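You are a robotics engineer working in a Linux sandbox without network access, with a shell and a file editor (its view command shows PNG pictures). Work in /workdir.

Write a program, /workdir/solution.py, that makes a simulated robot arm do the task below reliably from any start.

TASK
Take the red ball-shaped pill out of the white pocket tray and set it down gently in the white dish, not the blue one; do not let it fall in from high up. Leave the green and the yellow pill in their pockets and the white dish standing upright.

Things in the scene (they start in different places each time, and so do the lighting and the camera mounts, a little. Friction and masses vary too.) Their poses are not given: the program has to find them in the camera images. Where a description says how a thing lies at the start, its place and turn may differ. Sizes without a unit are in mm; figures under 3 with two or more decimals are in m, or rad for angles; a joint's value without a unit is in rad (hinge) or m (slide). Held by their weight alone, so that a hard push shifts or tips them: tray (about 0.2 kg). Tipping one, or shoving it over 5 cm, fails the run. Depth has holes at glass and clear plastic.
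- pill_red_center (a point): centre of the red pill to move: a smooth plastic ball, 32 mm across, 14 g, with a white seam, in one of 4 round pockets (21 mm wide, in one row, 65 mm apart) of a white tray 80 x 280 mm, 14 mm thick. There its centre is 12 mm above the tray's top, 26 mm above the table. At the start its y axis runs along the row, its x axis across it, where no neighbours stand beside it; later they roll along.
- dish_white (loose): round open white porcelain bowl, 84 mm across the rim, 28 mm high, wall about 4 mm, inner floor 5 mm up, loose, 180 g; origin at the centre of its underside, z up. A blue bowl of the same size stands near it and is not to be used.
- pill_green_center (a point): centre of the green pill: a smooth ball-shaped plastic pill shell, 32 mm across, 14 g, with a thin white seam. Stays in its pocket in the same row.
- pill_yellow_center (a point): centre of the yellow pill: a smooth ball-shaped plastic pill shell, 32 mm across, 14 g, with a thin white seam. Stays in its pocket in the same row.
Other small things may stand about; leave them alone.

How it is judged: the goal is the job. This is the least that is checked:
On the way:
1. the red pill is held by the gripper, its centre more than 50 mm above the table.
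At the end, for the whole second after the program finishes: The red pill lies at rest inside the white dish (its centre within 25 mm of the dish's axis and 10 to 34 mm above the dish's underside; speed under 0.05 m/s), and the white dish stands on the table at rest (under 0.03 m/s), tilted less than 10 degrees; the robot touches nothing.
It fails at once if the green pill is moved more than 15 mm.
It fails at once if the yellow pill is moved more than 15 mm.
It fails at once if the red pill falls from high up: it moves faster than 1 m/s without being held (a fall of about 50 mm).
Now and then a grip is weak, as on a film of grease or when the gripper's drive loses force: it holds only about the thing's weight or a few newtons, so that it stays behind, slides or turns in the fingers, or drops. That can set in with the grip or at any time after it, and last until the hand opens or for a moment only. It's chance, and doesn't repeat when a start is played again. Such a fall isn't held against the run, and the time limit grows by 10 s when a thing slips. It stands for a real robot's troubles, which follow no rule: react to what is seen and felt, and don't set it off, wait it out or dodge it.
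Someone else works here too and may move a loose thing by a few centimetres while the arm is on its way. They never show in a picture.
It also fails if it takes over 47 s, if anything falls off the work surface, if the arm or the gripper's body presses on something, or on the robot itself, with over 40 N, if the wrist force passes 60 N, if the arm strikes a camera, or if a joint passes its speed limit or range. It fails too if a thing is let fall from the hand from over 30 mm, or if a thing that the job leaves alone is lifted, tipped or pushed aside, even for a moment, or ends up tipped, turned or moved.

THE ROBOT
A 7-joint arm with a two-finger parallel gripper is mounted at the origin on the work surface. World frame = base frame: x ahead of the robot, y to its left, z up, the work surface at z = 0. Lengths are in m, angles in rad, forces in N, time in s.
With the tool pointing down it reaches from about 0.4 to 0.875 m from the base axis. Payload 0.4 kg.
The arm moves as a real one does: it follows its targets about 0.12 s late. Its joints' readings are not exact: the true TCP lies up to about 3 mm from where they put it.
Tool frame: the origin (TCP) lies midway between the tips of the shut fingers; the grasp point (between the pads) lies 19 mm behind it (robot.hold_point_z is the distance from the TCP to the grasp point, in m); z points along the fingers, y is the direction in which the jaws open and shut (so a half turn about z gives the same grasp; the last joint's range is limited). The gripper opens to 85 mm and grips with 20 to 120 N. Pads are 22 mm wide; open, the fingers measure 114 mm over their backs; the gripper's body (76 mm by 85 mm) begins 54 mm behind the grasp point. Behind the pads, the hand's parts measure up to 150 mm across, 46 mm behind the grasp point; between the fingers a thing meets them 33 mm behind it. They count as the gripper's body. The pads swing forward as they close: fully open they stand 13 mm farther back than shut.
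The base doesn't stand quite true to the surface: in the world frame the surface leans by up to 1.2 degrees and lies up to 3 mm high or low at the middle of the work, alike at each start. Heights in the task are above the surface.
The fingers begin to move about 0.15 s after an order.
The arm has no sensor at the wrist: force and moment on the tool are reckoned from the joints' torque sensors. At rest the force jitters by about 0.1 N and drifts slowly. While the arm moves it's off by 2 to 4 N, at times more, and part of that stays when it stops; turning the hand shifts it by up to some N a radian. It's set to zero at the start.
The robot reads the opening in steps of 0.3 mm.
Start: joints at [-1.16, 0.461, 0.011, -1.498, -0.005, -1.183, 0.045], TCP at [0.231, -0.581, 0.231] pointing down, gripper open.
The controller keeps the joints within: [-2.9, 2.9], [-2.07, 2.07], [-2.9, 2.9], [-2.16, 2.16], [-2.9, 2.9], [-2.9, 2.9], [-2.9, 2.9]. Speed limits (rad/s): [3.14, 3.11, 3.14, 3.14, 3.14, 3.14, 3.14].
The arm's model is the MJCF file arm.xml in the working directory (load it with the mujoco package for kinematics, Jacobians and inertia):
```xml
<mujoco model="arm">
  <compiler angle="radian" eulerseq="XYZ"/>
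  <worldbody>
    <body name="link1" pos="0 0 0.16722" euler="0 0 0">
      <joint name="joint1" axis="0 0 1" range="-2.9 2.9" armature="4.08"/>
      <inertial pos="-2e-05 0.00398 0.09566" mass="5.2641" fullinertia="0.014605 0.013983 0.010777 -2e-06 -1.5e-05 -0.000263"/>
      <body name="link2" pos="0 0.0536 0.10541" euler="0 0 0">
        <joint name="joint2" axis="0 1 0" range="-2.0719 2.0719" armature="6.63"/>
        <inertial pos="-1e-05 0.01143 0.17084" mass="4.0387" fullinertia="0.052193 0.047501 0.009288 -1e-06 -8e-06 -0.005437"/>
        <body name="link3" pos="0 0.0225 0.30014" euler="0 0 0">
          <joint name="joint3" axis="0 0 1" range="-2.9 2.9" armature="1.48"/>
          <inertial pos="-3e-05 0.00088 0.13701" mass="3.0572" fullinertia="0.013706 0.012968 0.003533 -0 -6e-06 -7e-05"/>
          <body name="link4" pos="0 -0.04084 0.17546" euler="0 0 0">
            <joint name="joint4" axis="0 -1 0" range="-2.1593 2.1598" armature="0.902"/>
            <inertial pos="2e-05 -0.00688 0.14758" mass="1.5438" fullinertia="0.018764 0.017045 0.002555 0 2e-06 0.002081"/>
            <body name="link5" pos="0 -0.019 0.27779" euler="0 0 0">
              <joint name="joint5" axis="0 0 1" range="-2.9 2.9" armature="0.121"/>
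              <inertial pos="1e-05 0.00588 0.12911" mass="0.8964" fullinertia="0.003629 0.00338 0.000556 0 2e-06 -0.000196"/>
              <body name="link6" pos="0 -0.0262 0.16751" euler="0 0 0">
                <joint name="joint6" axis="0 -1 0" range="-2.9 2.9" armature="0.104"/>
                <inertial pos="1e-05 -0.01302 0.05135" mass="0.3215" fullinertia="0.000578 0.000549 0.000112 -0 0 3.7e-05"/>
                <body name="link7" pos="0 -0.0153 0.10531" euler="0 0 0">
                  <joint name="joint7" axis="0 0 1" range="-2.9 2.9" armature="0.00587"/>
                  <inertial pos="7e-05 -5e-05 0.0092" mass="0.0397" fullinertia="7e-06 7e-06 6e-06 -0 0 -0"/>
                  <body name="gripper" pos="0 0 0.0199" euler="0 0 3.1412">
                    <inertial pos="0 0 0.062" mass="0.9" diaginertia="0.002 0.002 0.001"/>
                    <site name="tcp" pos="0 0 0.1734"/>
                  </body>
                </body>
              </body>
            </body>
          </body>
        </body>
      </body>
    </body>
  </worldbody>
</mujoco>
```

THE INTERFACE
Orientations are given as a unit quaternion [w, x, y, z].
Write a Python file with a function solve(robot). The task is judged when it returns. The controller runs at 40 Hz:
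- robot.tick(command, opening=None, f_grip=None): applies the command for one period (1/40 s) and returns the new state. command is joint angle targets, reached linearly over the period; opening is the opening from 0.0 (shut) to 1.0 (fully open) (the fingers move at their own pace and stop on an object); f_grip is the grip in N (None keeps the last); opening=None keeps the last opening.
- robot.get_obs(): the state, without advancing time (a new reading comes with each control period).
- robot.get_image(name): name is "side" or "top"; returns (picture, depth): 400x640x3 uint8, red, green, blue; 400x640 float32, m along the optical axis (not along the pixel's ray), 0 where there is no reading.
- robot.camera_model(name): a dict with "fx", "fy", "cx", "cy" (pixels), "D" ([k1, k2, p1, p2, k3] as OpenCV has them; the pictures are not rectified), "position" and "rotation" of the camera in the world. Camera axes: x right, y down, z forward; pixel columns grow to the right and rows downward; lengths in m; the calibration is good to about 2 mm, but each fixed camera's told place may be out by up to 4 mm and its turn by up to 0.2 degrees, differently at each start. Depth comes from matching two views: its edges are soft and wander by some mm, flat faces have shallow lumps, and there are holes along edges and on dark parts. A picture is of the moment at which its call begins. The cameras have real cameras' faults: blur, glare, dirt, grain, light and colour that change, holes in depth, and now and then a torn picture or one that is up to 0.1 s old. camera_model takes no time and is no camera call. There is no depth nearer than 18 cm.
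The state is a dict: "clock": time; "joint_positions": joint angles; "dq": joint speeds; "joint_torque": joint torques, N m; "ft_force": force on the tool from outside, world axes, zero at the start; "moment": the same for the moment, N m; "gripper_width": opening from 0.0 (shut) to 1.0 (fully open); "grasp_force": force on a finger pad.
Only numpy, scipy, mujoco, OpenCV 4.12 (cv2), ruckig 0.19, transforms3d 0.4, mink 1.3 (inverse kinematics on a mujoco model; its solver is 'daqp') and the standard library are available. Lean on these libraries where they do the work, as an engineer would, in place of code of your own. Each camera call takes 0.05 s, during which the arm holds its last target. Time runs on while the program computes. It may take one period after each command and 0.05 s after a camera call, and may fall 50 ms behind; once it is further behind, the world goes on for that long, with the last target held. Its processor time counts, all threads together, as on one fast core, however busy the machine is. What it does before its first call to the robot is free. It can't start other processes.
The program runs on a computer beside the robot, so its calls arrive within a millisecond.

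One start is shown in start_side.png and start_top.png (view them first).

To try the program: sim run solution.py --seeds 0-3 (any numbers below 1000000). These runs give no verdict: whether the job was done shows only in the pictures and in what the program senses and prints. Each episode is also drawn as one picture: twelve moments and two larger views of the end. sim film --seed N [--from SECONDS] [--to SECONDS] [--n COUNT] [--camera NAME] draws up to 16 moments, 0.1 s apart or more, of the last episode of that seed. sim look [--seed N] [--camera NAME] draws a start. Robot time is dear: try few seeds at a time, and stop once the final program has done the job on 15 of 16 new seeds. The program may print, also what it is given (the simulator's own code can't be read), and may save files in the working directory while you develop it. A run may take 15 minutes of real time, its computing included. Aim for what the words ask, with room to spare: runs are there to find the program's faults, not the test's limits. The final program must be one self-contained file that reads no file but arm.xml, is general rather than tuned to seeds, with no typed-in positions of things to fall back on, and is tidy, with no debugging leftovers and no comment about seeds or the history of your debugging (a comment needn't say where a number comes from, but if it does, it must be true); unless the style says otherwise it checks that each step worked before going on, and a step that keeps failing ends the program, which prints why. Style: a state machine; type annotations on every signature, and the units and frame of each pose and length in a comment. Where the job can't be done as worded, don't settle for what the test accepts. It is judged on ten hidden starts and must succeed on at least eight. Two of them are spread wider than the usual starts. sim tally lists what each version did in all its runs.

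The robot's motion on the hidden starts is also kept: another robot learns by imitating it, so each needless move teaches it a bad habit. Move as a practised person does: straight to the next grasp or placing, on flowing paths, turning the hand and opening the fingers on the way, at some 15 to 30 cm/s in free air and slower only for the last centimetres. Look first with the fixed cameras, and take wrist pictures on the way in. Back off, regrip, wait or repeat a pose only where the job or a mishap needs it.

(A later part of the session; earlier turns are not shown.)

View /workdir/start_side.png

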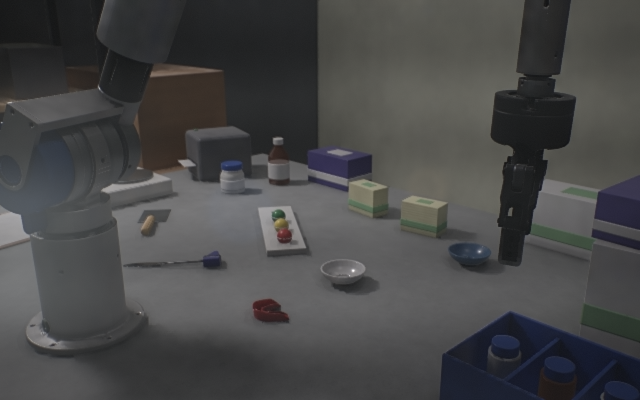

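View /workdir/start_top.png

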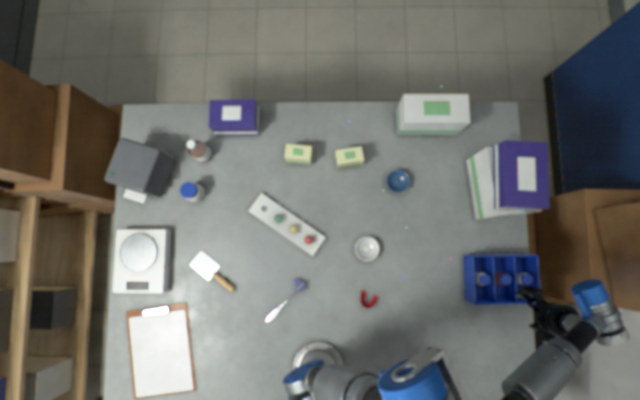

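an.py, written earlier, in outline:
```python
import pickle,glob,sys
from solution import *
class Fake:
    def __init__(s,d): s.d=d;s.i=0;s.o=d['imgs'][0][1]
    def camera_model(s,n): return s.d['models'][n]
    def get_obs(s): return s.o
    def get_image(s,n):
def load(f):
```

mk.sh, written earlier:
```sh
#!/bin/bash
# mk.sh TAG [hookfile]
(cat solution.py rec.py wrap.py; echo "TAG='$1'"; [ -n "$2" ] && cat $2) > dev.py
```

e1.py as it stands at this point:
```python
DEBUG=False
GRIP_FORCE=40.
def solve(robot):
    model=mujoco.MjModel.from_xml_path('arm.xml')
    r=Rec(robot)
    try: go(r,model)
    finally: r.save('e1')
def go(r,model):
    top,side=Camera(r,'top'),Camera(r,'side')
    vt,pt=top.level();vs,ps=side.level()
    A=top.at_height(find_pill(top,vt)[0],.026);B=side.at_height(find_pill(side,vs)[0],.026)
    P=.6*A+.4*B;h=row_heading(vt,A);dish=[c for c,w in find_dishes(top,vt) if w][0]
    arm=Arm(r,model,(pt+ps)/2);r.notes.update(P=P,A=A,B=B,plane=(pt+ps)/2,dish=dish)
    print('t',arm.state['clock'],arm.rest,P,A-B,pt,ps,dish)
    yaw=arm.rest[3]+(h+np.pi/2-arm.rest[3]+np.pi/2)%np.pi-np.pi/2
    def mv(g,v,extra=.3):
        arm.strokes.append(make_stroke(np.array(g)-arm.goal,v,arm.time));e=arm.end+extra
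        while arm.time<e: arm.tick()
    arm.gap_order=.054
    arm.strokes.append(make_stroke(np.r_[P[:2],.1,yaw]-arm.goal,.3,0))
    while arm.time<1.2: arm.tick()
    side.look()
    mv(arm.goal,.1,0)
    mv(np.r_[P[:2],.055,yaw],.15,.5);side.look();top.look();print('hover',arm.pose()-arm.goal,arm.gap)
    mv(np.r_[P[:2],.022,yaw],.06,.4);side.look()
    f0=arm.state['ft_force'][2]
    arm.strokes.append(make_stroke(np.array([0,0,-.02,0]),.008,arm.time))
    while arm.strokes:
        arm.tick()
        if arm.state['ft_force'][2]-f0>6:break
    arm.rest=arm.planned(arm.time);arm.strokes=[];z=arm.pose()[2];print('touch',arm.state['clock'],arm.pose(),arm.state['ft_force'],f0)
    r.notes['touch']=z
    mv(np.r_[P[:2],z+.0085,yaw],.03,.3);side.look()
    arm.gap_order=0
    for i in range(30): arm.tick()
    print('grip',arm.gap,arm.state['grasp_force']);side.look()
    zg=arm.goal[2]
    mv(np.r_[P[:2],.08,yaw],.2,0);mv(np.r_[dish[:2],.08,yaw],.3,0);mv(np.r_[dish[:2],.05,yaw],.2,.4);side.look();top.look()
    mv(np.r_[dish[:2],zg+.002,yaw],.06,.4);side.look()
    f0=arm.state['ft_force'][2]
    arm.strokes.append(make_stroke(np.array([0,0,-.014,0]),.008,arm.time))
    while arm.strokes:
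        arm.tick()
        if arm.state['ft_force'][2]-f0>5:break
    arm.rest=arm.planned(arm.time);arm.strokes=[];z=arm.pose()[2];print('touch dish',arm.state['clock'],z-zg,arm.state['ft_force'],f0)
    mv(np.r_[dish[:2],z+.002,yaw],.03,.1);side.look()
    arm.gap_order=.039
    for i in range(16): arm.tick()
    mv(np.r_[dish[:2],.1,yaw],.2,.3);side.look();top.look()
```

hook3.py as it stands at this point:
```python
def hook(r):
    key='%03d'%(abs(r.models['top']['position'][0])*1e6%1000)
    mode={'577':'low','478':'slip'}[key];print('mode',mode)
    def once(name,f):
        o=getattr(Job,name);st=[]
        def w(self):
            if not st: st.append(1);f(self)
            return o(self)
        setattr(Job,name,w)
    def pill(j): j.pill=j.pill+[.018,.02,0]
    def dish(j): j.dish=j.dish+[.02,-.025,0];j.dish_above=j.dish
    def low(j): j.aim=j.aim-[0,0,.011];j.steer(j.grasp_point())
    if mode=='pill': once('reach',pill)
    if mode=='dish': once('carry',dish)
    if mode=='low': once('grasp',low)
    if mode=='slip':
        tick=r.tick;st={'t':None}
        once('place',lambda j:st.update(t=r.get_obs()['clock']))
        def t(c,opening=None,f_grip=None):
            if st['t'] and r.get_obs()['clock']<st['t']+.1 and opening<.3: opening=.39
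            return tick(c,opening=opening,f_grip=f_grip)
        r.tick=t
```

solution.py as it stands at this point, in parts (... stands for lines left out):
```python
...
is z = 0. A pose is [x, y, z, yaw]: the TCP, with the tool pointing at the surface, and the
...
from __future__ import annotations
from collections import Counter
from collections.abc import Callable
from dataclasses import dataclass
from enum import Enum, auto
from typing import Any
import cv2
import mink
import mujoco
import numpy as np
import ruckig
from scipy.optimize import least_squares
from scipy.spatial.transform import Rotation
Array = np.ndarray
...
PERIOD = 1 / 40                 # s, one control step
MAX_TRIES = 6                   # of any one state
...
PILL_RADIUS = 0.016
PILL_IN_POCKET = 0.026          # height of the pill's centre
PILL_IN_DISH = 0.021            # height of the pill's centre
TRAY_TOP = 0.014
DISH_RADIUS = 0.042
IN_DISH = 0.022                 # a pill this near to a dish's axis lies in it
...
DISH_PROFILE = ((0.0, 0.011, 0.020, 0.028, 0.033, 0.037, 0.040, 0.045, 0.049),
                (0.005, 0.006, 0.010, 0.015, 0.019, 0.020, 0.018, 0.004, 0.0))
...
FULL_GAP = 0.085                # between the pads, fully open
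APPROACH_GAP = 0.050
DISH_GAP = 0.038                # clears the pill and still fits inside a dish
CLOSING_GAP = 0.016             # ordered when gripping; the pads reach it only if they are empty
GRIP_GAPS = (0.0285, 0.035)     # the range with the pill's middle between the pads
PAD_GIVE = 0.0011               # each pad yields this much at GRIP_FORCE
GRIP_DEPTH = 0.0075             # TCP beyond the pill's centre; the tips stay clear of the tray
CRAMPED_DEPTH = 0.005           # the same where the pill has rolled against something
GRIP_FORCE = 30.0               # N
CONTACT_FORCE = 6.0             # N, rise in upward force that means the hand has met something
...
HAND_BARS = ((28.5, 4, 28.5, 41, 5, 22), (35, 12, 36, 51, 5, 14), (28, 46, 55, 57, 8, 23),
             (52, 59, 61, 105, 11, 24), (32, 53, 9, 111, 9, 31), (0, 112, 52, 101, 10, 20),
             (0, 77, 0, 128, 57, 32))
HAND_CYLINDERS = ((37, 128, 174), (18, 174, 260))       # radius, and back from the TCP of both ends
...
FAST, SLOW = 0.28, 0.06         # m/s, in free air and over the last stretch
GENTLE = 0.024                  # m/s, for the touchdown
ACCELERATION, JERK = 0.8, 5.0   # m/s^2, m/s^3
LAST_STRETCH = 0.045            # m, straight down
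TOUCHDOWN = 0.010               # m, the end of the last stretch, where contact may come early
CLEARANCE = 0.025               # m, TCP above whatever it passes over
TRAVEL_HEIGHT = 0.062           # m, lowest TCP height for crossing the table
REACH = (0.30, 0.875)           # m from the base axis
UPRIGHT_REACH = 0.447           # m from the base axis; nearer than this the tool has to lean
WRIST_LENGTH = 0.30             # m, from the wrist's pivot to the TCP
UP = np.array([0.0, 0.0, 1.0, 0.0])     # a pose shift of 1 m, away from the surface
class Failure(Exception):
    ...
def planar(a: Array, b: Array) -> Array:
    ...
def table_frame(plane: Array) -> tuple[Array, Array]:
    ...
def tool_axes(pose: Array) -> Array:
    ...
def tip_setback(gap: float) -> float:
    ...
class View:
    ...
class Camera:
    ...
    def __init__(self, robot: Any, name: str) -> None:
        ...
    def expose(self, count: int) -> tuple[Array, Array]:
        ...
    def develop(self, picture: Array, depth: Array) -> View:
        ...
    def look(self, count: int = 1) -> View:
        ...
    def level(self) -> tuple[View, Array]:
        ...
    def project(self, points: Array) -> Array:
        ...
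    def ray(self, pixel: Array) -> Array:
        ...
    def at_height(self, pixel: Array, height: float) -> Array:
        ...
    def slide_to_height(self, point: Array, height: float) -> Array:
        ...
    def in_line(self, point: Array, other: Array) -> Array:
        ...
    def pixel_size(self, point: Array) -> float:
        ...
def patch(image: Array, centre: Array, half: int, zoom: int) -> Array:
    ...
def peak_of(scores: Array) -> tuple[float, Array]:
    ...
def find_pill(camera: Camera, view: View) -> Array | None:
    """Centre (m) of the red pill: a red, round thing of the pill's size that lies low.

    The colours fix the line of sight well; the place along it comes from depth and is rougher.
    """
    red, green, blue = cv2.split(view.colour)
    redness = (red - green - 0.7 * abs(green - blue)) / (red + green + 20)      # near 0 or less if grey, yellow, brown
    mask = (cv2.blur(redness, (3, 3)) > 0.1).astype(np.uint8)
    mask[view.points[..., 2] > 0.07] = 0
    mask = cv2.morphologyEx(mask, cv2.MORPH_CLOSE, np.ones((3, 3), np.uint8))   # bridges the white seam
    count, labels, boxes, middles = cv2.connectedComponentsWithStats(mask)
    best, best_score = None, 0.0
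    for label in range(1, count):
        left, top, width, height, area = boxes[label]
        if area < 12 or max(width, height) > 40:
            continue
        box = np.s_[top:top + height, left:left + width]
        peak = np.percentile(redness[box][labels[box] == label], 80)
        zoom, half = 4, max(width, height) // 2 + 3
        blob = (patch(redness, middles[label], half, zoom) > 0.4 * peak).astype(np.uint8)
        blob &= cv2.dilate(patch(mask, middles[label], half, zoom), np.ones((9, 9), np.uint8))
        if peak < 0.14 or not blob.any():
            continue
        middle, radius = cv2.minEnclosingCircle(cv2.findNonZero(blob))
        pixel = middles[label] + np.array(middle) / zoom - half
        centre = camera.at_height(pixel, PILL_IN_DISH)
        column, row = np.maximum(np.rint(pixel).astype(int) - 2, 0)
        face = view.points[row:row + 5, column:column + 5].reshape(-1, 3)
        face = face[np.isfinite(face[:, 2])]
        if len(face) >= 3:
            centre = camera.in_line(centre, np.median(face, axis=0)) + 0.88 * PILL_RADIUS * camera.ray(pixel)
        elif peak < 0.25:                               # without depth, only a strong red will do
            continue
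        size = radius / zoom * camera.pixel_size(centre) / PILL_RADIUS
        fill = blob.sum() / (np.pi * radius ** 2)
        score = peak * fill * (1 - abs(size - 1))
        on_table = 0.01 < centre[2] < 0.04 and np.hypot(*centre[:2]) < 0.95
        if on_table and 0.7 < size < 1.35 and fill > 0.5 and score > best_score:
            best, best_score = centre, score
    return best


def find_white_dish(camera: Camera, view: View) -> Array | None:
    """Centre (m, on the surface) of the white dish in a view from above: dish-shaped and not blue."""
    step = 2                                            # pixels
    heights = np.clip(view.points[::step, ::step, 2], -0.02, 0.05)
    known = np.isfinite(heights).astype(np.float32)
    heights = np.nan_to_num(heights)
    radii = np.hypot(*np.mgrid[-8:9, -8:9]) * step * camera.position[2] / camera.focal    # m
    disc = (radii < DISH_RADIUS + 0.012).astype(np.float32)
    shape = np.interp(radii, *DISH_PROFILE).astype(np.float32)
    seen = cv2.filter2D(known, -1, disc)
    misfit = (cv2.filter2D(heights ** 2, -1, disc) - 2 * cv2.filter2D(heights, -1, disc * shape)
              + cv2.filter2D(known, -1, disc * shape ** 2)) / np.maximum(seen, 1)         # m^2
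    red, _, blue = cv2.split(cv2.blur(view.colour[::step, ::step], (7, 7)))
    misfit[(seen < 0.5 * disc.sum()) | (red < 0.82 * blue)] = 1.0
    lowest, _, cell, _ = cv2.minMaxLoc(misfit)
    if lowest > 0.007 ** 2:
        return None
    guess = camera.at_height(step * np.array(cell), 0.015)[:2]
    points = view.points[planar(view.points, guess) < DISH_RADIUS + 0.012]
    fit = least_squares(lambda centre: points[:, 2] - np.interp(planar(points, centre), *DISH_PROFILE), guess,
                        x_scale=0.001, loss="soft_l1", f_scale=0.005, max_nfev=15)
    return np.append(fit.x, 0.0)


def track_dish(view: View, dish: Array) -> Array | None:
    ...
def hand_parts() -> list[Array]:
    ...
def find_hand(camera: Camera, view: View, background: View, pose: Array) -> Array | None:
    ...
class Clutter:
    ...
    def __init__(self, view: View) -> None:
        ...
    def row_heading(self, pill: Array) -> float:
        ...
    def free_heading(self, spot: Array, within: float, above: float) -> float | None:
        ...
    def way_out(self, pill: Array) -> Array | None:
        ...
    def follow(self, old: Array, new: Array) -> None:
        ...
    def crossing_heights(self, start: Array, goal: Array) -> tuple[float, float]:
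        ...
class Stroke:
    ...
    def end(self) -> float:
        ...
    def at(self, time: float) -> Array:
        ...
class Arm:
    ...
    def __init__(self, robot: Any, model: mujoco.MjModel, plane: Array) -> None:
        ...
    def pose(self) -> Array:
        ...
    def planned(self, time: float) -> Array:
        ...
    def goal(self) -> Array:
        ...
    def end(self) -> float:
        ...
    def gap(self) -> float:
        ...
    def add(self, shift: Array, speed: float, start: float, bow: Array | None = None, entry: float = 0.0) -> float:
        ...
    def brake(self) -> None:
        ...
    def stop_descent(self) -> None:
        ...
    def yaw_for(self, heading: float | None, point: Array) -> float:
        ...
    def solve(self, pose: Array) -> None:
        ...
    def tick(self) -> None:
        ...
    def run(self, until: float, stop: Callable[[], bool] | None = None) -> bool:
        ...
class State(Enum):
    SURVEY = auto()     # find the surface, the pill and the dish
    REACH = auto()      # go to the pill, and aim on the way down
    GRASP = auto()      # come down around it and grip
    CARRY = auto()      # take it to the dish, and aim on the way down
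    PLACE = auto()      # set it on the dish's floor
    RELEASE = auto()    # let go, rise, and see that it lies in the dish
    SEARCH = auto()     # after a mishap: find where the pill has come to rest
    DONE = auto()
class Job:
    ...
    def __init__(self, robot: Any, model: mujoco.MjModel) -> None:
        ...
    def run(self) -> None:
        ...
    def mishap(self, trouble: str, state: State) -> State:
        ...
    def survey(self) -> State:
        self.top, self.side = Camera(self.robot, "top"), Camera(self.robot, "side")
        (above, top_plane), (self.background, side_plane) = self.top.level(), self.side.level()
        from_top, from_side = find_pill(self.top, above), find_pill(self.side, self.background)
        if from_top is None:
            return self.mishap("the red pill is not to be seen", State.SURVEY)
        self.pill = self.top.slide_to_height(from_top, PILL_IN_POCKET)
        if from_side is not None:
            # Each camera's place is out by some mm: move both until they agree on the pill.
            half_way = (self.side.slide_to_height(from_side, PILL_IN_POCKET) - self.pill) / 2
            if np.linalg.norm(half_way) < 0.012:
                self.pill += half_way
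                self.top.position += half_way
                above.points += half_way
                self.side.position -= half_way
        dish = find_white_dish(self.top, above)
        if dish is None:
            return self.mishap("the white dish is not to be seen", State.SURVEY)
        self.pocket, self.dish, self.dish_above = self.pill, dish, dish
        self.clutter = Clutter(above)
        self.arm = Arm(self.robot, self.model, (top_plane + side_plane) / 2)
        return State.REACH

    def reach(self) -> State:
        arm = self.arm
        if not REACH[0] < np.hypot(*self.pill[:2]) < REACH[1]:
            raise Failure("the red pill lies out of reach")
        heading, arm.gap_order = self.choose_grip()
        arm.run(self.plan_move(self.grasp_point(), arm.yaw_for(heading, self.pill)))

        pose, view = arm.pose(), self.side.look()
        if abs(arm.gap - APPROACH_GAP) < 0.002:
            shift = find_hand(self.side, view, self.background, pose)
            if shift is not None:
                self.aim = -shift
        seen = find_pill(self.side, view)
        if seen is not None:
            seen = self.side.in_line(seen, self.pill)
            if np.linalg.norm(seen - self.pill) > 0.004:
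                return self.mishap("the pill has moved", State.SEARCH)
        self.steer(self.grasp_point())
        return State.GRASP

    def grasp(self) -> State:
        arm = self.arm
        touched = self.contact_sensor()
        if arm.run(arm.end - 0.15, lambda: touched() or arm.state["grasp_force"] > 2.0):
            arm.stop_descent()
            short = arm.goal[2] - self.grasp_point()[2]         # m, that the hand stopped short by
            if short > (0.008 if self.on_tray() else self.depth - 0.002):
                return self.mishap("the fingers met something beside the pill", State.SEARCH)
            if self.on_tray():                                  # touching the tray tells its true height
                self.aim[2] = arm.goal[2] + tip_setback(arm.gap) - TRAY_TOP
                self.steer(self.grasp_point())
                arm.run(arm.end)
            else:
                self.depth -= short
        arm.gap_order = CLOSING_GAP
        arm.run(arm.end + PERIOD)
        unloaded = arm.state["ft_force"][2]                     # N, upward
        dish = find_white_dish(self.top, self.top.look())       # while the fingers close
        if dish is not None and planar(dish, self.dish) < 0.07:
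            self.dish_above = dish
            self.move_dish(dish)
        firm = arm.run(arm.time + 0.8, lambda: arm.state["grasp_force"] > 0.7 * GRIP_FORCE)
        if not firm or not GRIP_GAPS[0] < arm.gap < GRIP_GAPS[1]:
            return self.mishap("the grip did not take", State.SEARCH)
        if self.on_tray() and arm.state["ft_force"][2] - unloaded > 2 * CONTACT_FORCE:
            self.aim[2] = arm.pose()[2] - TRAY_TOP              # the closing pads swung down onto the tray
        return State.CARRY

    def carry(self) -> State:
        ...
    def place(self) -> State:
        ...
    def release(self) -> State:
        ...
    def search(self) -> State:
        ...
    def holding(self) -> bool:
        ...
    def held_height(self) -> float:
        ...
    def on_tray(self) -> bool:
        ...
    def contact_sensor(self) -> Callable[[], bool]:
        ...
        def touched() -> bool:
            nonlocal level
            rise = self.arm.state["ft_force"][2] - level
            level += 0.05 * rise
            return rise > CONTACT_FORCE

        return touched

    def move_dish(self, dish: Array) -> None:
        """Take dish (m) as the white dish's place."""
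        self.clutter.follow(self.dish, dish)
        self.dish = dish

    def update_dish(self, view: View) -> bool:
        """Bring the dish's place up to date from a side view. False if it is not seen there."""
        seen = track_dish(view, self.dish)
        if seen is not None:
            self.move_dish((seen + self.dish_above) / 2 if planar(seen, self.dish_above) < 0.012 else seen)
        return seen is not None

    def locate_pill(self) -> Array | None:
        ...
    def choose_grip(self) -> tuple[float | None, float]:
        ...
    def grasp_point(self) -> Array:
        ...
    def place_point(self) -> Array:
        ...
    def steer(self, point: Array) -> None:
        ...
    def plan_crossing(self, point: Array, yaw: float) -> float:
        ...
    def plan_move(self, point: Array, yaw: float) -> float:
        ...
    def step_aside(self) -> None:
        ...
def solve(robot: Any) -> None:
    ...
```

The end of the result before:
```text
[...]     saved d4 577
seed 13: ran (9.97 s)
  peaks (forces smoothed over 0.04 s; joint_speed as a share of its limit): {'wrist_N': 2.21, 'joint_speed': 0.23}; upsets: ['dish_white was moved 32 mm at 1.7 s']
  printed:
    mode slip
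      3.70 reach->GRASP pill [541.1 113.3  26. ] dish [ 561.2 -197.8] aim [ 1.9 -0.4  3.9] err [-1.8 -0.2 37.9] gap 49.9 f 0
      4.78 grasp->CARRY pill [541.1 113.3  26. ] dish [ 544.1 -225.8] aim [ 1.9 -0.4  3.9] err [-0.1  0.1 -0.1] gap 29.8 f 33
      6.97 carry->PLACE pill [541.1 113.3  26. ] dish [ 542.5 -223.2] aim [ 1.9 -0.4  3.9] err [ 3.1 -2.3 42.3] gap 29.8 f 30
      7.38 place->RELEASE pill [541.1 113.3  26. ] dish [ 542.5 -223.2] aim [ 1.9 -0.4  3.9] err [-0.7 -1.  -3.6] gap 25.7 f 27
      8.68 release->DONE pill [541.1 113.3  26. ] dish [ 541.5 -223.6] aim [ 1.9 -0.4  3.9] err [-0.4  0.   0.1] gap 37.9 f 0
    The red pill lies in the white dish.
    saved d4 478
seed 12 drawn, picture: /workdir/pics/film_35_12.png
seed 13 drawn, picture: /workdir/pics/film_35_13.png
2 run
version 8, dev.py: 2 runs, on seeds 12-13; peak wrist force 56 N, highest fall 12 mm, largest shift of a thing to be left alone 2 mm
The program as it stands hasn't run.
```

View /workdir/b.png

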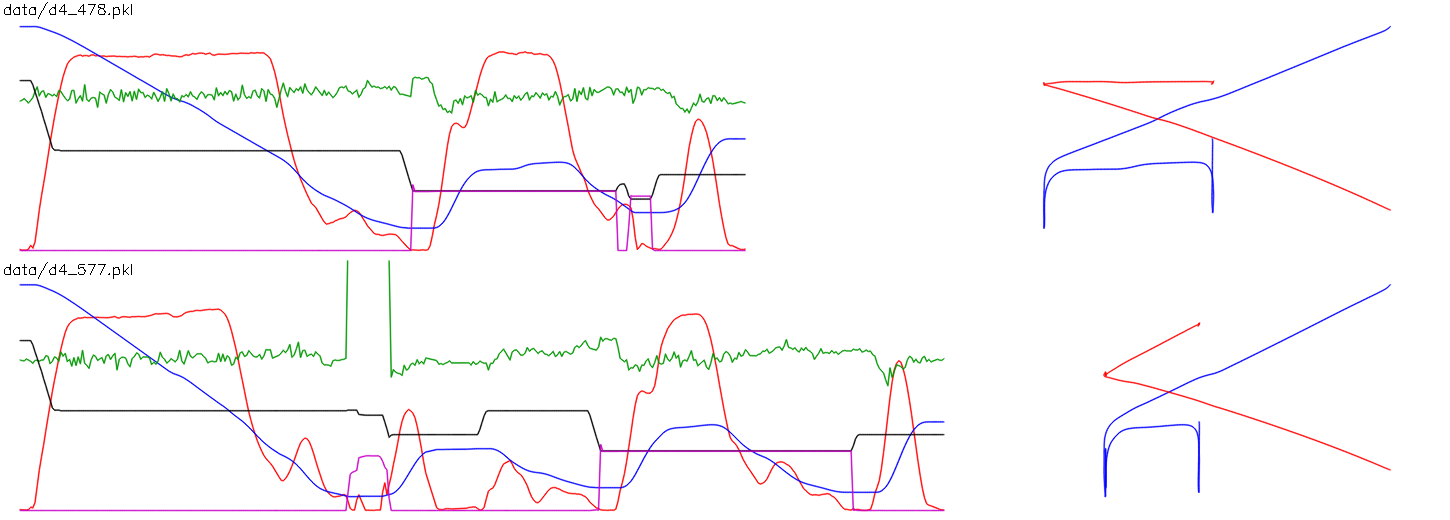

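```bash
cd /workdir; python - <<'E'
s=open('solution.py').read()
def rep(a,b):
    global s
    assert s.count(a)==1,(s.count(a),a)
    s=s.replace(a,b)
def between(a,b,new):
    global s
    i=s.index(a);j=s.index(b,i);s=s[:i]+new+s[j:]
between('        pose, view = arm.pose(), self.side.look()','        if seen is not None:\n            seen = self.side.in_line','''        seen = find_pill(self.side, self.sight_hand())
''')
rep('''        if arm.run(arm.end - 0.15, lambda: touched() or arm.state["grasp_force"] > 2.0):
''','''
        def blocked() -> bool:
            return touched() or arm.state["grasp_force"] > 2.0

        stopped = arm.run(arm.end - 0.45, blocked)
        if not stopped:
            self.sight_hand()           # again: the hand is slow now, so a late picture does not mislead
            self.steer(self.grasp_point())
            stopped = arm.run(arm.end, blocked)
        if stopped:
''')
rep('''        arm.run(arm.end + PERIOD)
''','''        arm.tick()
''')
rep('''    def move_dish(''','''    def sight_hand(self) -> View:
        """Take a side picture, and correct the aim by where it shows the hand."""
        pose, view = self.arm.pose(), self.side.look()
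        if abs(self.arm.gap - APPROACH_GAP) < 0.002:
            shift = find_hand(self.side, view, self.background, pose)
            if shift is not None:
                self.aim = -shift
        return view

    def move_dish(''')
open('solution.py','w').write(s)
s=open('hook3.py').read().replace("{'577':'low','478':'slip'}","{'577':'low','478':'blind'}")
s+='''    if mode=='blind':
        def blind(j):
            low(j);globals()['find_hand']=lambda *a:None
        once('grasp',blind)
'''
s=s.replace("j.aim-[0,0,.011]","j.aim-[0,0,.007 if mode=='low' else .010]")
open('hook3.py','w').write(s)
E
./mk.sh d5 hook3.py; sim run dev.py --seeds 12-13 | grep -v survey; sim tally | tail -2;  python an.py 'data/d5_*'
```

View /workdir/b.png

```text
seed 12: ran (9.82 s)
  peaks (forces smoothed over 0.04 s; joint_speed as a share of its limit): {'wrist_N': 2.28, 'joint_speed': 0.27}
  printed:
    mode low
      3.20 reach->GRASP pill [461.7  -6.8  26. ] dish [ 587.4 -194.2] aim [ 4.8 -3.4  3.1] err [-4.   2.8 39.6] gap 49.9 f 0
      4.47 grasp->CARRY pill [461.7  -6.8  26. ] dish [ 587.1 -194.4] aim [ 4.7 -3.2  3.1] err [0.1 0.2 0.5] gap 29.8 f 33
      6.28 carry->PLACE pill [461.7  -6.8  26. ] dish [ 586.7 -192.8] aim [ 4.7 -3.2  3.1] err [ 0.2 -1.3 41.4] gap 29.8 f 30
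      7.25 place->RELEASE pill [461.7  -6.8  26. ] dish [ 586.7 -192.8] aim [ 4.7 -3.2  3.1] err [-0.  -0.3  0.3] gap 29.8 f 30
      8.53 release->DONE pill [461.7  -6.8  26. ] dish [ 588.2 -193.7] aim [ 4.7 -3.2  3.1] err [-0.2 -0.   0.2] gap 37.9 f 0
    The red pill lies in the white dish.
    saved d5 577
seed 13: ran (11.1 s)
  peaks (forces smoothed over 0.04 s; joint_speed as a share of its limit): {'wrist_N': 18.54, 'joint_speed': 0.23}; upsets: ['dish_white was moved 32 mm at 1.7 s']
  printed:
    mode blind
      3.70 reach->GRASP pill [541.1 113.3  26. ] dish [ 561.2 -197.8] aim [ 1.9 -0.4  3.9] err [-1.8 -0.2 37.9] gap 49.9 f 0
      5.35 grasp->CARRY pill [541.1 113.3  26. ] dish [ 544.2 -226.8] aim [ 1.9 -0.4  2.7] err [-1.6 -0.3 -1.9] gap 29.8 f 33
      7.55 carry->PLACE pill [541.1 113.3  26. ] dish [ 541.9 -223.4] aim [ 1.9 -0.4  2.7] err [ 3.9 -3.1 43. ] gap 29.8 f 30
      8.53 place->RELEASE pill [541.1 113.3  26. ] dish [ 541.9 -223.4] aim [ 1.9 -0.4  2.7] err [-0.2 -0.2  0.4] gap 29.8 f 30
      9.80 release->DONE pill [541.1 113.3  26. ] dish [ 541.8 -223.9] aim [ 1.9 -0.4  2.7] err [-0.4  0.2 -0.4] gap 37.9 f 0
    The red pill lies in the white dish.
    saved d5 478
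seed 12 drawn, picture: /workdir/pics/film_37_12.png
seed 13 drawn, picture: /workdir/pics/film_37_13.png
2 run
version 9, dev.py: 2 runs, on seeds 12-13; peak wrist force 18 N, highest fall 0 mm, largest shift of a thing to be left alone 2 mm
The program as it stands hasn't run.
```

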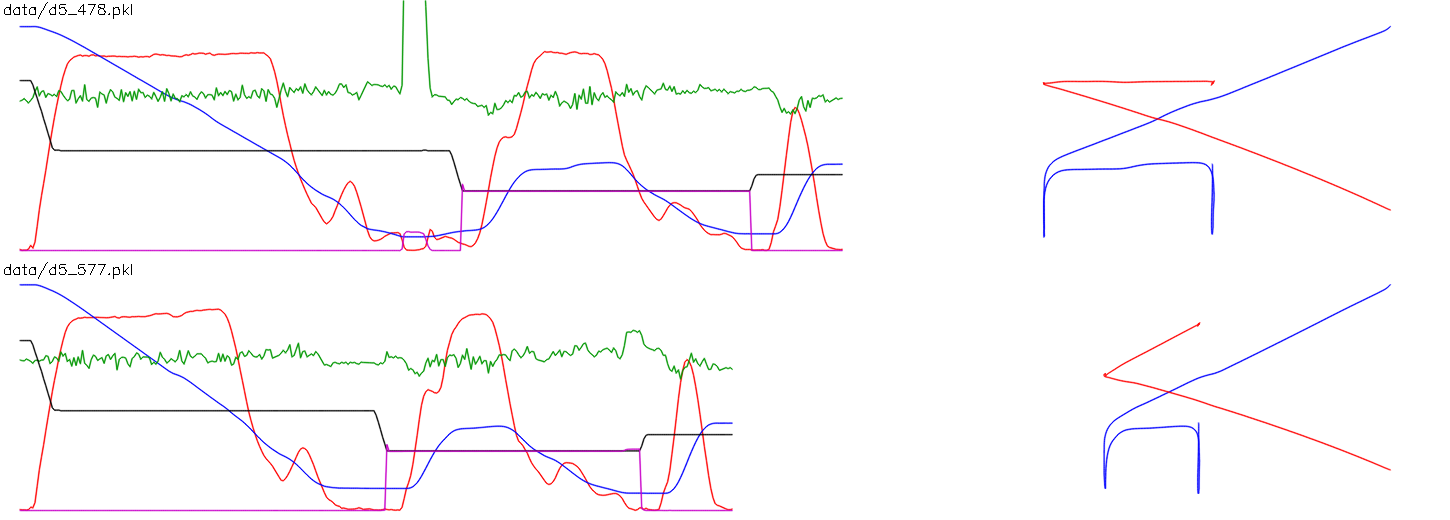

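```bash
cd /workdir; awk 'length>120' solution.py; python - <<'E'
import ast,re
s=open('solution.py').read();t=ast.parse(s)
for n in ast.walk(t):
    if isinstance(n,ast.FunctionDef):
        if n.returns is None or any(a.annotation is None and a.arg!='self' for a in n.args.args): print('unannotated',n.name)
        if len(re.findall(r'\b'+n.name+r'\b',s))<2: print('unused',n.name)
for c in set(re.findall(r'\b[A-Z][A-Z_]{3,}\b',s)):
    if len(re.findall(r'\b'+c+r'\b',s))<2: print('once',c)
print(len(s.splitlines()),re.findall(r'(?i)seed|debug',s))
E
sim run solution.py --seeds 100-107
```

```text
once INTER_CUBIC
once TM_CCOEFF_NORMED
once TABLE
once MORPH_CLOSE
once INTER_LINEAR
once BORDER_REPLICATE
once WARP_INVERSE_MAP
once INTER_AREA
841 []
seed 100: ran (10.82 s)
  peaks (forces smoothed over 0.04 s; joint_speed as a share of its limit): {'wrist_N': 2.42, 'joint_speed': 0.26}
  printed:
    The red pill lies in the white dish.
seed 101: ran (10.75 s)
  peaks (forces smoothed over 0.04 s; joint_speed as a share of its limit): {'wrist_N': 1.38, 'joint_speed': 0.24}
  printed:
    The red pill lies in the white dish.
seed 102: ran (10.45 s)
  peaks (forces smoothed over 0.04 s; joint_speed as a share of its limit): {'wrist_N': 1.3, 'joint_speed': 0.3}; upsets: ['dish_white was moved 26 mm at 1.6 s']
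  printed:
    The red pill lies in the white dish.
seed 103: ran (11.07 s)
  peaks (forces smoothed over 0.04 s; joint_speed as a share of its limit): {'wrist_N': 1.34, 'joint_speed': 0.2}; upsets: ['dish_white was moved 18 mm at 1.2 s']
  printed:
    The red pill lies in the white dish.
seed 104: ran (10.37 s)
  peaks (forces smoothed over 0.04 s; joint_speed as a share of its limit): {'wrist_N': 1.34, 'joint_speed': 0.29}
  printed:
    The red pill lies in the white dish.
seed 105: ran (13.05 s)
  peaks (forces smoothed over 0.04 s; joint_speed as a share of its limit): {'wrist_N': 1.48, 'joint_speed': 0.24}; upsets: ['dish_white was moved 29 mm at 2.0 s']
  printed:
    3.8 s: the pill has moved
    8.8 s: the dish has moved
    The red pill lies in the white dish.
seed 106: ran (10.6 s)
  peaks (forces smoothed over 0.04 s; joint_speed as a share of its limit): {'wrist_N': 1.7, 'joint_speed': 0.24}
  printed:
    The red pill lies in the white dish.
seed 107: ran (9.67 s)
  peaks (forces smoothed over 0.04 s; joint_speed as a share of its limit): {'wrist_N': 1.13, 'joint_speed': 0.24}
  printed:
    The red pill lies in the white dish.
seed 100 drawn, picture: /workdir/pics/film_45_100.png
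seed 101 drawn, picture: /workdir/pics/film_45_101.png
seed 102 drawn, picture: /workdir/pics/film_45_102.png
seed 103 drawn, picture: /workdir/pics/film_45_103.png
seed 104 drawn, picture: /workdir/pics/film_45_104.png
seed 105 drawn, picture: /workdir/pics/film_45_105.png
seed 106 drawn, picture: /workdir/pics/film_45_106.png
seed 107 drawn, picture: /workdir/pics/film_45_107.png
8 run
```

```bash
cd /workdir; ./mk.sh s105; sim run dev.py --seeds 105; cat > t15.py <<'E'
from an import *
np.set_printoptions(suppress=True,precision=1,linewidth=170)
d,r,j=load(glob.glob('data/s105*')[0]);print('pill',j.pill*1e3,'dish',j.dish*1e3,'cam shift',(j.top.position-Camera(r,'top').position)*1e3)
c=[]
for n,o,x in d['imgs'][:14]:
    cam=getattr(j,n);v=cam.develop(x[0].astype('f4'),np.where(x[1]>0,x[1],np.nan));p=find_pill(cam,v)
    dd=find_white_dish(cam,v) if n=='top' else track_dish(v,j.dish)
    print('%.2f'%o['clock'],n,None if p is None else (p*1e3,cam.slide_to_height(p,.026)*1e3),None if dd is None else dd*1e3)
    if len(c)<8:
        q=cam.project(j.pill)[0];im=patch(x[0],q,22,8)[:,:,::-1].copy()
        if p is not None: cv2.circle(im,tuple(np.int32((cam.project(p)[0]-q+22)*8)),int(8*.016/cam.pixel_size(p)),(0,255,0))
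        c.append(im)
cv2.imwrite('a.png',np.vstack([np.hstack(c[:4]),np.hstack(c[4:])]));cv2.imwrite('b.png',np.vstack([np.hstack([d['imgs'][i][2][0] for i in k]) for k in((0,1),(2,3))])[:,:,::-1])
E
python t15.py
```

View /workdir/a.png

View /workdir/b.png

```text
seed 105: ran (13.1 s)
  peaks (forces smoothed over 0.04 s; joint_speed as a share of its limit): {'wrist_N': 10.93, 'joint_speed': 0.24}; upsets: ['dish_white was moved 29 mm at 2.0 s']
  printed:
      0.20 survey->REACH pill [566.4 127.6  26. ] dish [ 554.1 -242.7] aim [0. 0. 0.] err [0. 0. 0.] gap 85.0 f 0
    3.8 s: the pill has moved
      3.77 reach->SEARCH pill [566.4 127.6  26. ] dish [ 554.1 -242.7] aim [0.3 1.1 4.1] err [-0.1 -0.7 42.2] gap 49.9 f 0
      4.70 search->REACH pill [556.4 114.9  25.6] dish [ 565.9 -232.5] aim [0.3 1.1 4.1] err [-1.  -0.2 -1.1] gap 49.9 f 0
      5.30 reach->GRASP pill [556.4 114.9  25.6] dish [ 565.9 -232.5] aim [0.6 0.9 4.3] err [ 1.1  2.  42.3] gap 49.9 f 0
      6.58 grasp->CARRY pill [556.4 114.9  25.6] dish [ 578.7 -223.9] aim [0.6 1.  4. ] err [ 0.1 -0.  -0.1] gap 29.8 f 33
    8.8 s: the dish has moved
      8.78 carry->CARRY pill [556.4 114.9  25.6] dish [ 565.5 -233.2] aim [0.6 1.  4. ] err [ 1.1 -0.  15.6] gap 29.8 f 30
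      9.50 carry->PLACE pill [556.4 114.9  25.6] dish [ 565.7 -233.9] aim [0.6 1.  4. ] err [ 0.2  0.7 41.5] gap 29.8 f 30
      10.53 place->RELEASE pill [556.4 114.9  25.6] dish [ 565.7 -233.9] aim [0.6 1.  4. ] err [ 0.1 -0.2 -0.1] gap 29.8 f 31
      11.80 release->DONE pill [556.4 114.9  25.6] dish [ 564.2 -233.9] aim [0.6 1.  4. ] err [-0.5 -0.1 -0.2] gap 37.9 f 0
    The red pill lies in the white dish.
    saved s105 702
seed 105 drawn, picture: /workdir/pics/film_46_105.png
1 run
pill [566.4 127.6  26. ] dish [ 554.1 -242.7    0. ] cam shift [-21.1   8.   -3.3]
0.00 top (array([566.6, 127.8,  25.1]), array([566.4, 127.6,  26. ])) [ 554.7 -242.3    0. ]
0.05 top (array([566.8, 127.9,  24.4]), array([566.5, 127.7,  26. ])) [ 553.8 -243.2    0. ]
0.10 side None [ 542.9 -252.     0. ]
0.15 side None [ 543.9 -253.5    0. ]
3.73 side (array([556.1, 114.5,  26.1]), array([556.3, 114.8,  26. ])) [ 565.4 -233.5    0. ]
4.25 side (array([555.4, 113.7,  26.4]), array([556.1, 114.5,  26. ])) [ 566.9 -233.     0. ]
4.30 top (array([564.1, 127.1,  29.3]), array([564.6, 127.6,  26. ])) [ 578.1 -224.5    0. ]
4.55 side (array([556.4, 114.9,  25.6]), array([555.6, 114. ,  26. ])) [ 565.4 -234.     0. ]
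4.60 top None [ 578.4 -224.3    0. ]
4.65 side (array([555.4, 113.8,  26.1]), array([555.7, 114.1,  26. ])) [ 565.9 -232.5    0. ]
5.25 side (array([555.4, 113.5,  26.1]), array([555.6, 113.7,  26. ])) [ 566.9 -233.     0. ]
5.78 side (array([556.2, 115.1,  26.2]), array([556.6, 115.6,  26. ])) [ 565.9 -233.5    0. ]
6.30 top None [ 578.7 -223.9    0. ]
8.72 side None [ 565.4 -233.5    0. ]
```

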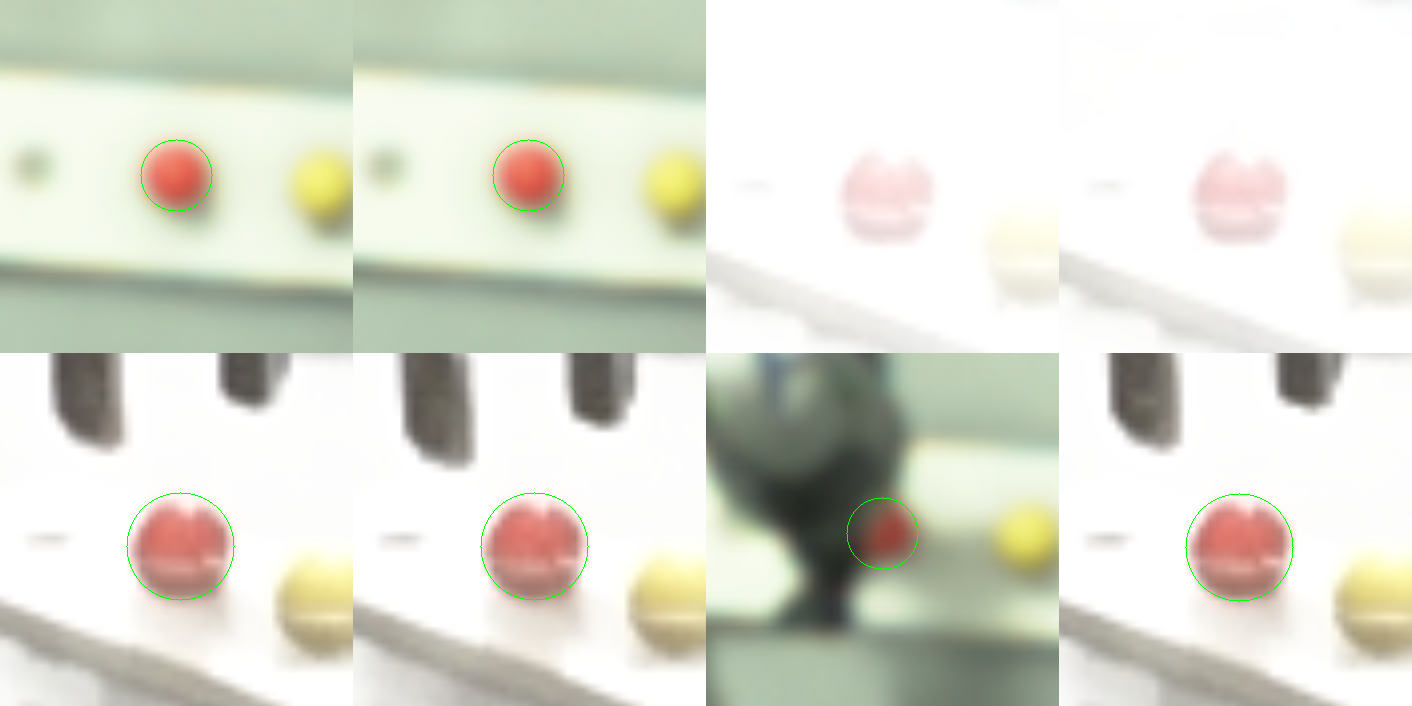

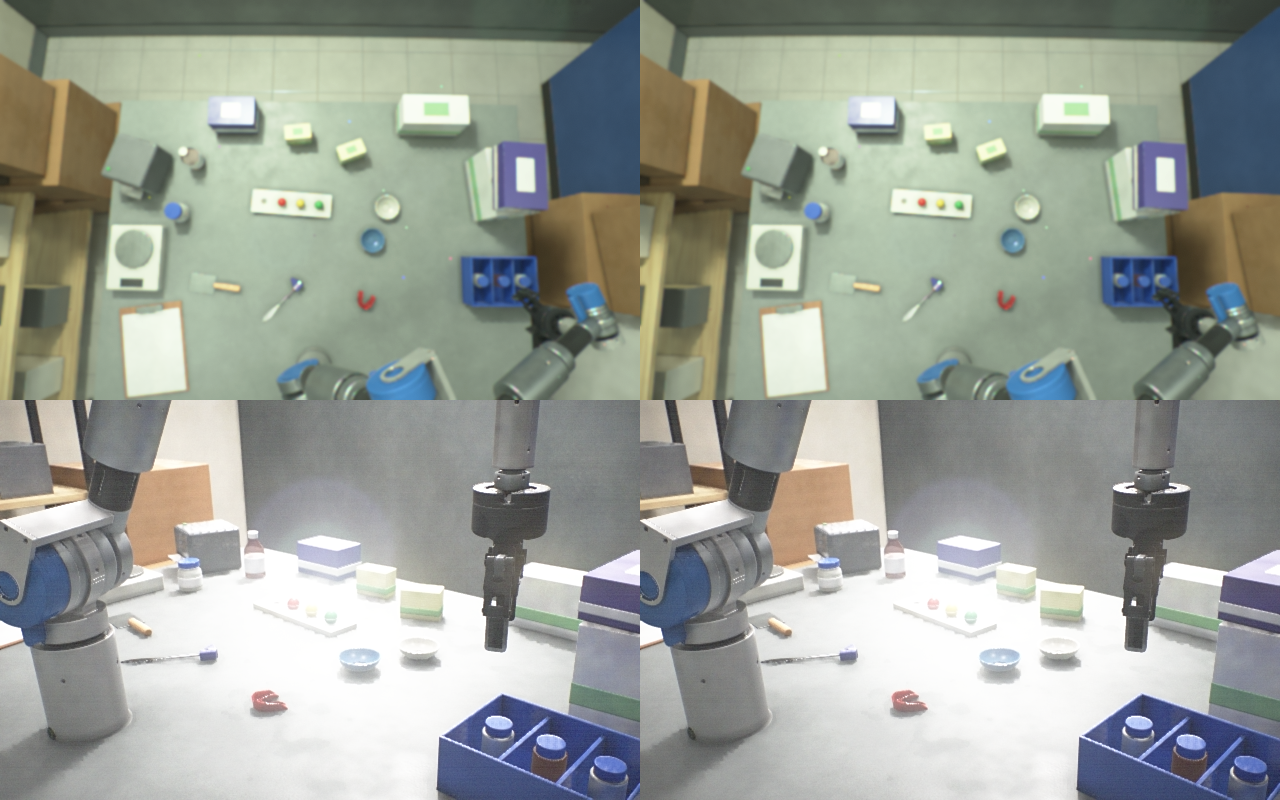

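```bash
cd /workdir; python - <<'E'
s=open('solution.py').read()
def rep(a,b):
    global s
    assert s.count(a)==1,(s.count(a),a)
    s=s.replace(a,b)
def between(a,b,new):
    global s
    i=s.index(a);j=s.index(b,i);s=s[:i]+new+s[j:]
rep('''    mask = (cv2.blur(redness, (3, 3)) > 0.1).astype(np.uint8)
''','''    centre = find_ball(camera, view, redness, 0.1)
    return centre if centre is not None else find_ball(camera, view, redness, 0.025)    # glare leaves it pale pink


def find_ball(camera: Camera, view: View, redness: Array, least: float) -> Array | None:
    """Centre (m) of the most pill-like blob whose redness exceeds least."""
    mask = (cv2.blur(redness, (3, 3)) > least).astype(np.uint8)
''')
rep("if peak < 0.14 or not","if peak < 1.4 * least or not")
rep('''    for label in range(1, count):
        left, top, width, height, area = boxes[label]
        if area < 12 or max(width, height) > 40:
            continue
''','''    for label in range(1, count):
        left, top, width, height, area = boxes[label]
        if area < 20 or max(width, height) > 30:
            continue
''')
between('''    red, _, blue = cv2.split(cv2.blur(view.colour[::step''','''    guess = camera.at_height(step''','''    misfit = np.sqrt(np.maximum(misfit, 0))                                               # m
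    red, _, blue = cv2.split(cv2.blur(view.colour[::step, ::step], (7, 7)))
    warmth = red / (blue + 1)                           # under glare the blue dish is only a little bluer
    possible = (seen > 0.5 * disc.sum()) & (misfit < 0.007) & (warmth > 0.82)
    if not possible.any():
        return None
    cell = cv2.minMaxLoc(misfit + 0.03 * np.maximum(1.05 - warmth, 0), possible.astype(np.uint8))[2]
''')
between('''        from_top, from_side = find_pill(self.top, above)''','''        self.clutter = Clutter(above)''','''        from_top, from_side = find_pill(self.top, above), find_pill(self.side, self.background)
        dish = find_white_dish(self.top, above)
        if dish is None or (from_top is None and from_side is None):
            return self.mishap("the red pill or the white dish is not to be seen", State.SURVEY)
        pills = [camera.slide_to_height(seen, PILL_IN_POCKET) if seen is not None else None
                 for camera, seen in ((self.top, from_top), (self.side, from_side))]

        # Each camera's place is out by some mm: move both until they agree on the pill, or else on the dish.
        half_way = np.zeros(3)          # m
        for by_top, by_side in (pills, (dish, track_dish(self.background, dish))):
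            if by_top is not None and by_side is not None and planar(by_top, by_side) < 0.028:
                half_way = (by_side - by_top) / 2
                break
        self.top.position += half_way
        above.points += half_way
        self.side.position -= half_way
        self.pill = self.pocket = pills[0] + half_way if from_top is not None else pills[1] - half_way
        self.dish = self.dish_above = dish + half_way
''')
open('solution.py','w').write(s)
E
cat > t16.py <<'E'
from an import *
import time,copy,solution
np.set_printoptions(suppress=True,precision=1,linewidth=170)
fs=sorted(glob.glob('data/v[12]_*'))+glob.glob('data/s105*')
for f in fs:
    d,r,j=load(f);out=[]
    # glare over the pill / blue dish / white dish, in either camera
    cam=j.top;x=d['imgs'][0][2];v=cam.develop(x[0].astype('f4'),np.where(x[1]>0,x[1],np.nan))
    w=v.colour[...,0]/(v.colour[...,2]+1);w[~(planar(v.points,j.dish)<.3)|~(v.points[...,2]<.03)]=9;blue=v.points[cv2.minMaxLoc(cv2.blur(w,(13,13)))[2][::-1]]
    for names,target,k in((['top'],j.pill,.8),(['top'],j.pill,.97),(['side'],j.pill,.8),(['side'],j.pill,.97),(['top','side'],j.pill,.8),(['top'],np.nan_to_num(blue),.8),(['top'],j.dish,.8)):
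        e=dict(d,imgs=list(d['imgs']))
        for i in range(4):
            n,o,(im,dep)=e['imgs'][i]
            if n in names:
                q=getattr(j,n).project(target)[0];yy,xx=np.mgrid[:400,:640];a=k*np.exp(-((xx-q[0])**2+(yy-q[1])**2)/2/40**2)[...,None]
                e['imgs'][i]=(n,o,((im*(1-a)+255*a).astype('u1'),dep))
        g=Job(Fake(e),model);st=g.survey()
        out.append('%4.1f/%4.1f'%(planar(g.pill,j.pill)*1e3,planar(g.dish,j.dish)*1e3) if st.name=='REACH' else 'FAIL')
    fp=[];tm=0
    for n,o,x in d['imgs'][4:]:
        cam=getattr(j,n);v=cam.develop(x[0].astype('f4'),np.where(x[1]>0,x[1],np.nan));p=find_pill(cam,v)
        if p is not None and min(planar(p,j.pill),planar(p,j.dish))<.05:
            cv2.circle(v.colour,tuple(np.int32(cam.project(p)[0])),14,(100,100,100),-1)
        t=time.process_time();p=find_pill(cam,v);tm=max(tm,time.process_time()-t)
        if p is not None: fp.append((n,p*1e3))
    print(f[-7:-4],j.pill*1e3,*out,'worst time %.3f'%tm,'false:',fp)
E
python t16.py
```

```text
111 [633.6  94.8  26. ]  0.2/ 0.2  2.7/ 2.7  1.5/ 1.5  2.7/ 2.7  1.5/ 1.4  0.2/ 0.2  0.1/ 0.1 worst time 0.014 false: []
129 [580.7 156.4  26. ]  0.3/ 0.3  1.2/ 1.2  1.2/ 1.2  1.2/ 1.2  1.2/ 1.2  0.2/ 0.2  0.2/ 0.2 worst time 0.016 false: []
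707 [499.6  79.3  26. ]  0.7/ 0.7  0.7/ 0.7  2.1/ 2.1  0.7/ 0.7  3.6/ 0.7  0.2/ 0.2  0.2/ 0.2 worst time 0.017 false: []
0.1 s: the red pill or the white dish is not to be seen
844 [615.1  89.1  26. ]  2.6/ 2.6  2.6/ 2.6  2.6/ 2.6  2.6/ 2.6 FAIL  0.2/ 0.2  0.5/ 0.5 worst time 0.022 false: []
031 [606.8 122.5  26. ]  0.6/ 0.6  1.8/ 1.8  1.8/ 1.8  1.8/ 1.8  2.9/ 1.8  0.3/ 0.3  0.1/ 0.1 worst time 0.021 false: []
309 [412.6  70.5  26. ]  0.0/ 0.0  1.3/ 1.3  2.4/ 2.4  1.3/ 1.3  2.4/ 2.4  0.1/ 0.1  0.2/ 0.2 worst time 0.023 false: []
447 [478.   -6.2  26. ]  0.4/ 0.4  1.5/ 1.5  5.7/ 5.7  1.5/ 1.5  5.8/ 5.5  0.1/ 0.1  0.1/ 0.1 worst time 0.023 false: []
465 [513.4 219.5  26. ]  0.6/ 0.6  3.5/ 3.5  9.8/ 9.8  3.5/ 3.5  9.9/ 9.8  0.1/ 0.1  0.0/ 0.0 worst time 0.019 false: []
466 [518.5 -10.2  26. ]  0.4/ 0.4  1.5/ 1.5  0.9/ 0.9  1.5/ 1.5  0.8/ 1.1  0.2/ 0.2  0.3/ 0.3 worst time 0.057 false: []
478 [541.1 113.3  26. ]  0.3/ 0.3  2.3/ 2.3  2.3/ 2.3  2.3/ 2.3  2.8/ 2.3  0.1/ 0.1  0.2/ 0.2 worst time 0.034 false: [('side', array([255.9, 339.7,  12.8])), ('side', array([255. , 340.4,  12.7]))]
577 [461.7  -6.8  26. ]  0.4/ 0.4  1.3/ 1.3  1.3/ 1.3  1.3/ 1.3  0.5/ 1.3  0.2/ 0.2  0.1/ 0.1 worst time 0.031 false: []
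910 [615.5  19.8  26. ]  0.4/ 0.4  2.2/ 2.2  2.2/ 2.2  2.2/ 2.2  2.9/ 2.2  0.2/ 0.2  0.3/ 0.3 worst time 0.019 false: []
702 [560.4 120.2  26. ]  0.1/ 0.1  2.7/ 2.7  2.7/ 2.7  2.7/ 2.7  2.8/ 2.7  0.0/ 0.0  0.1/ 0.1 worst time 0.026 false: []
```

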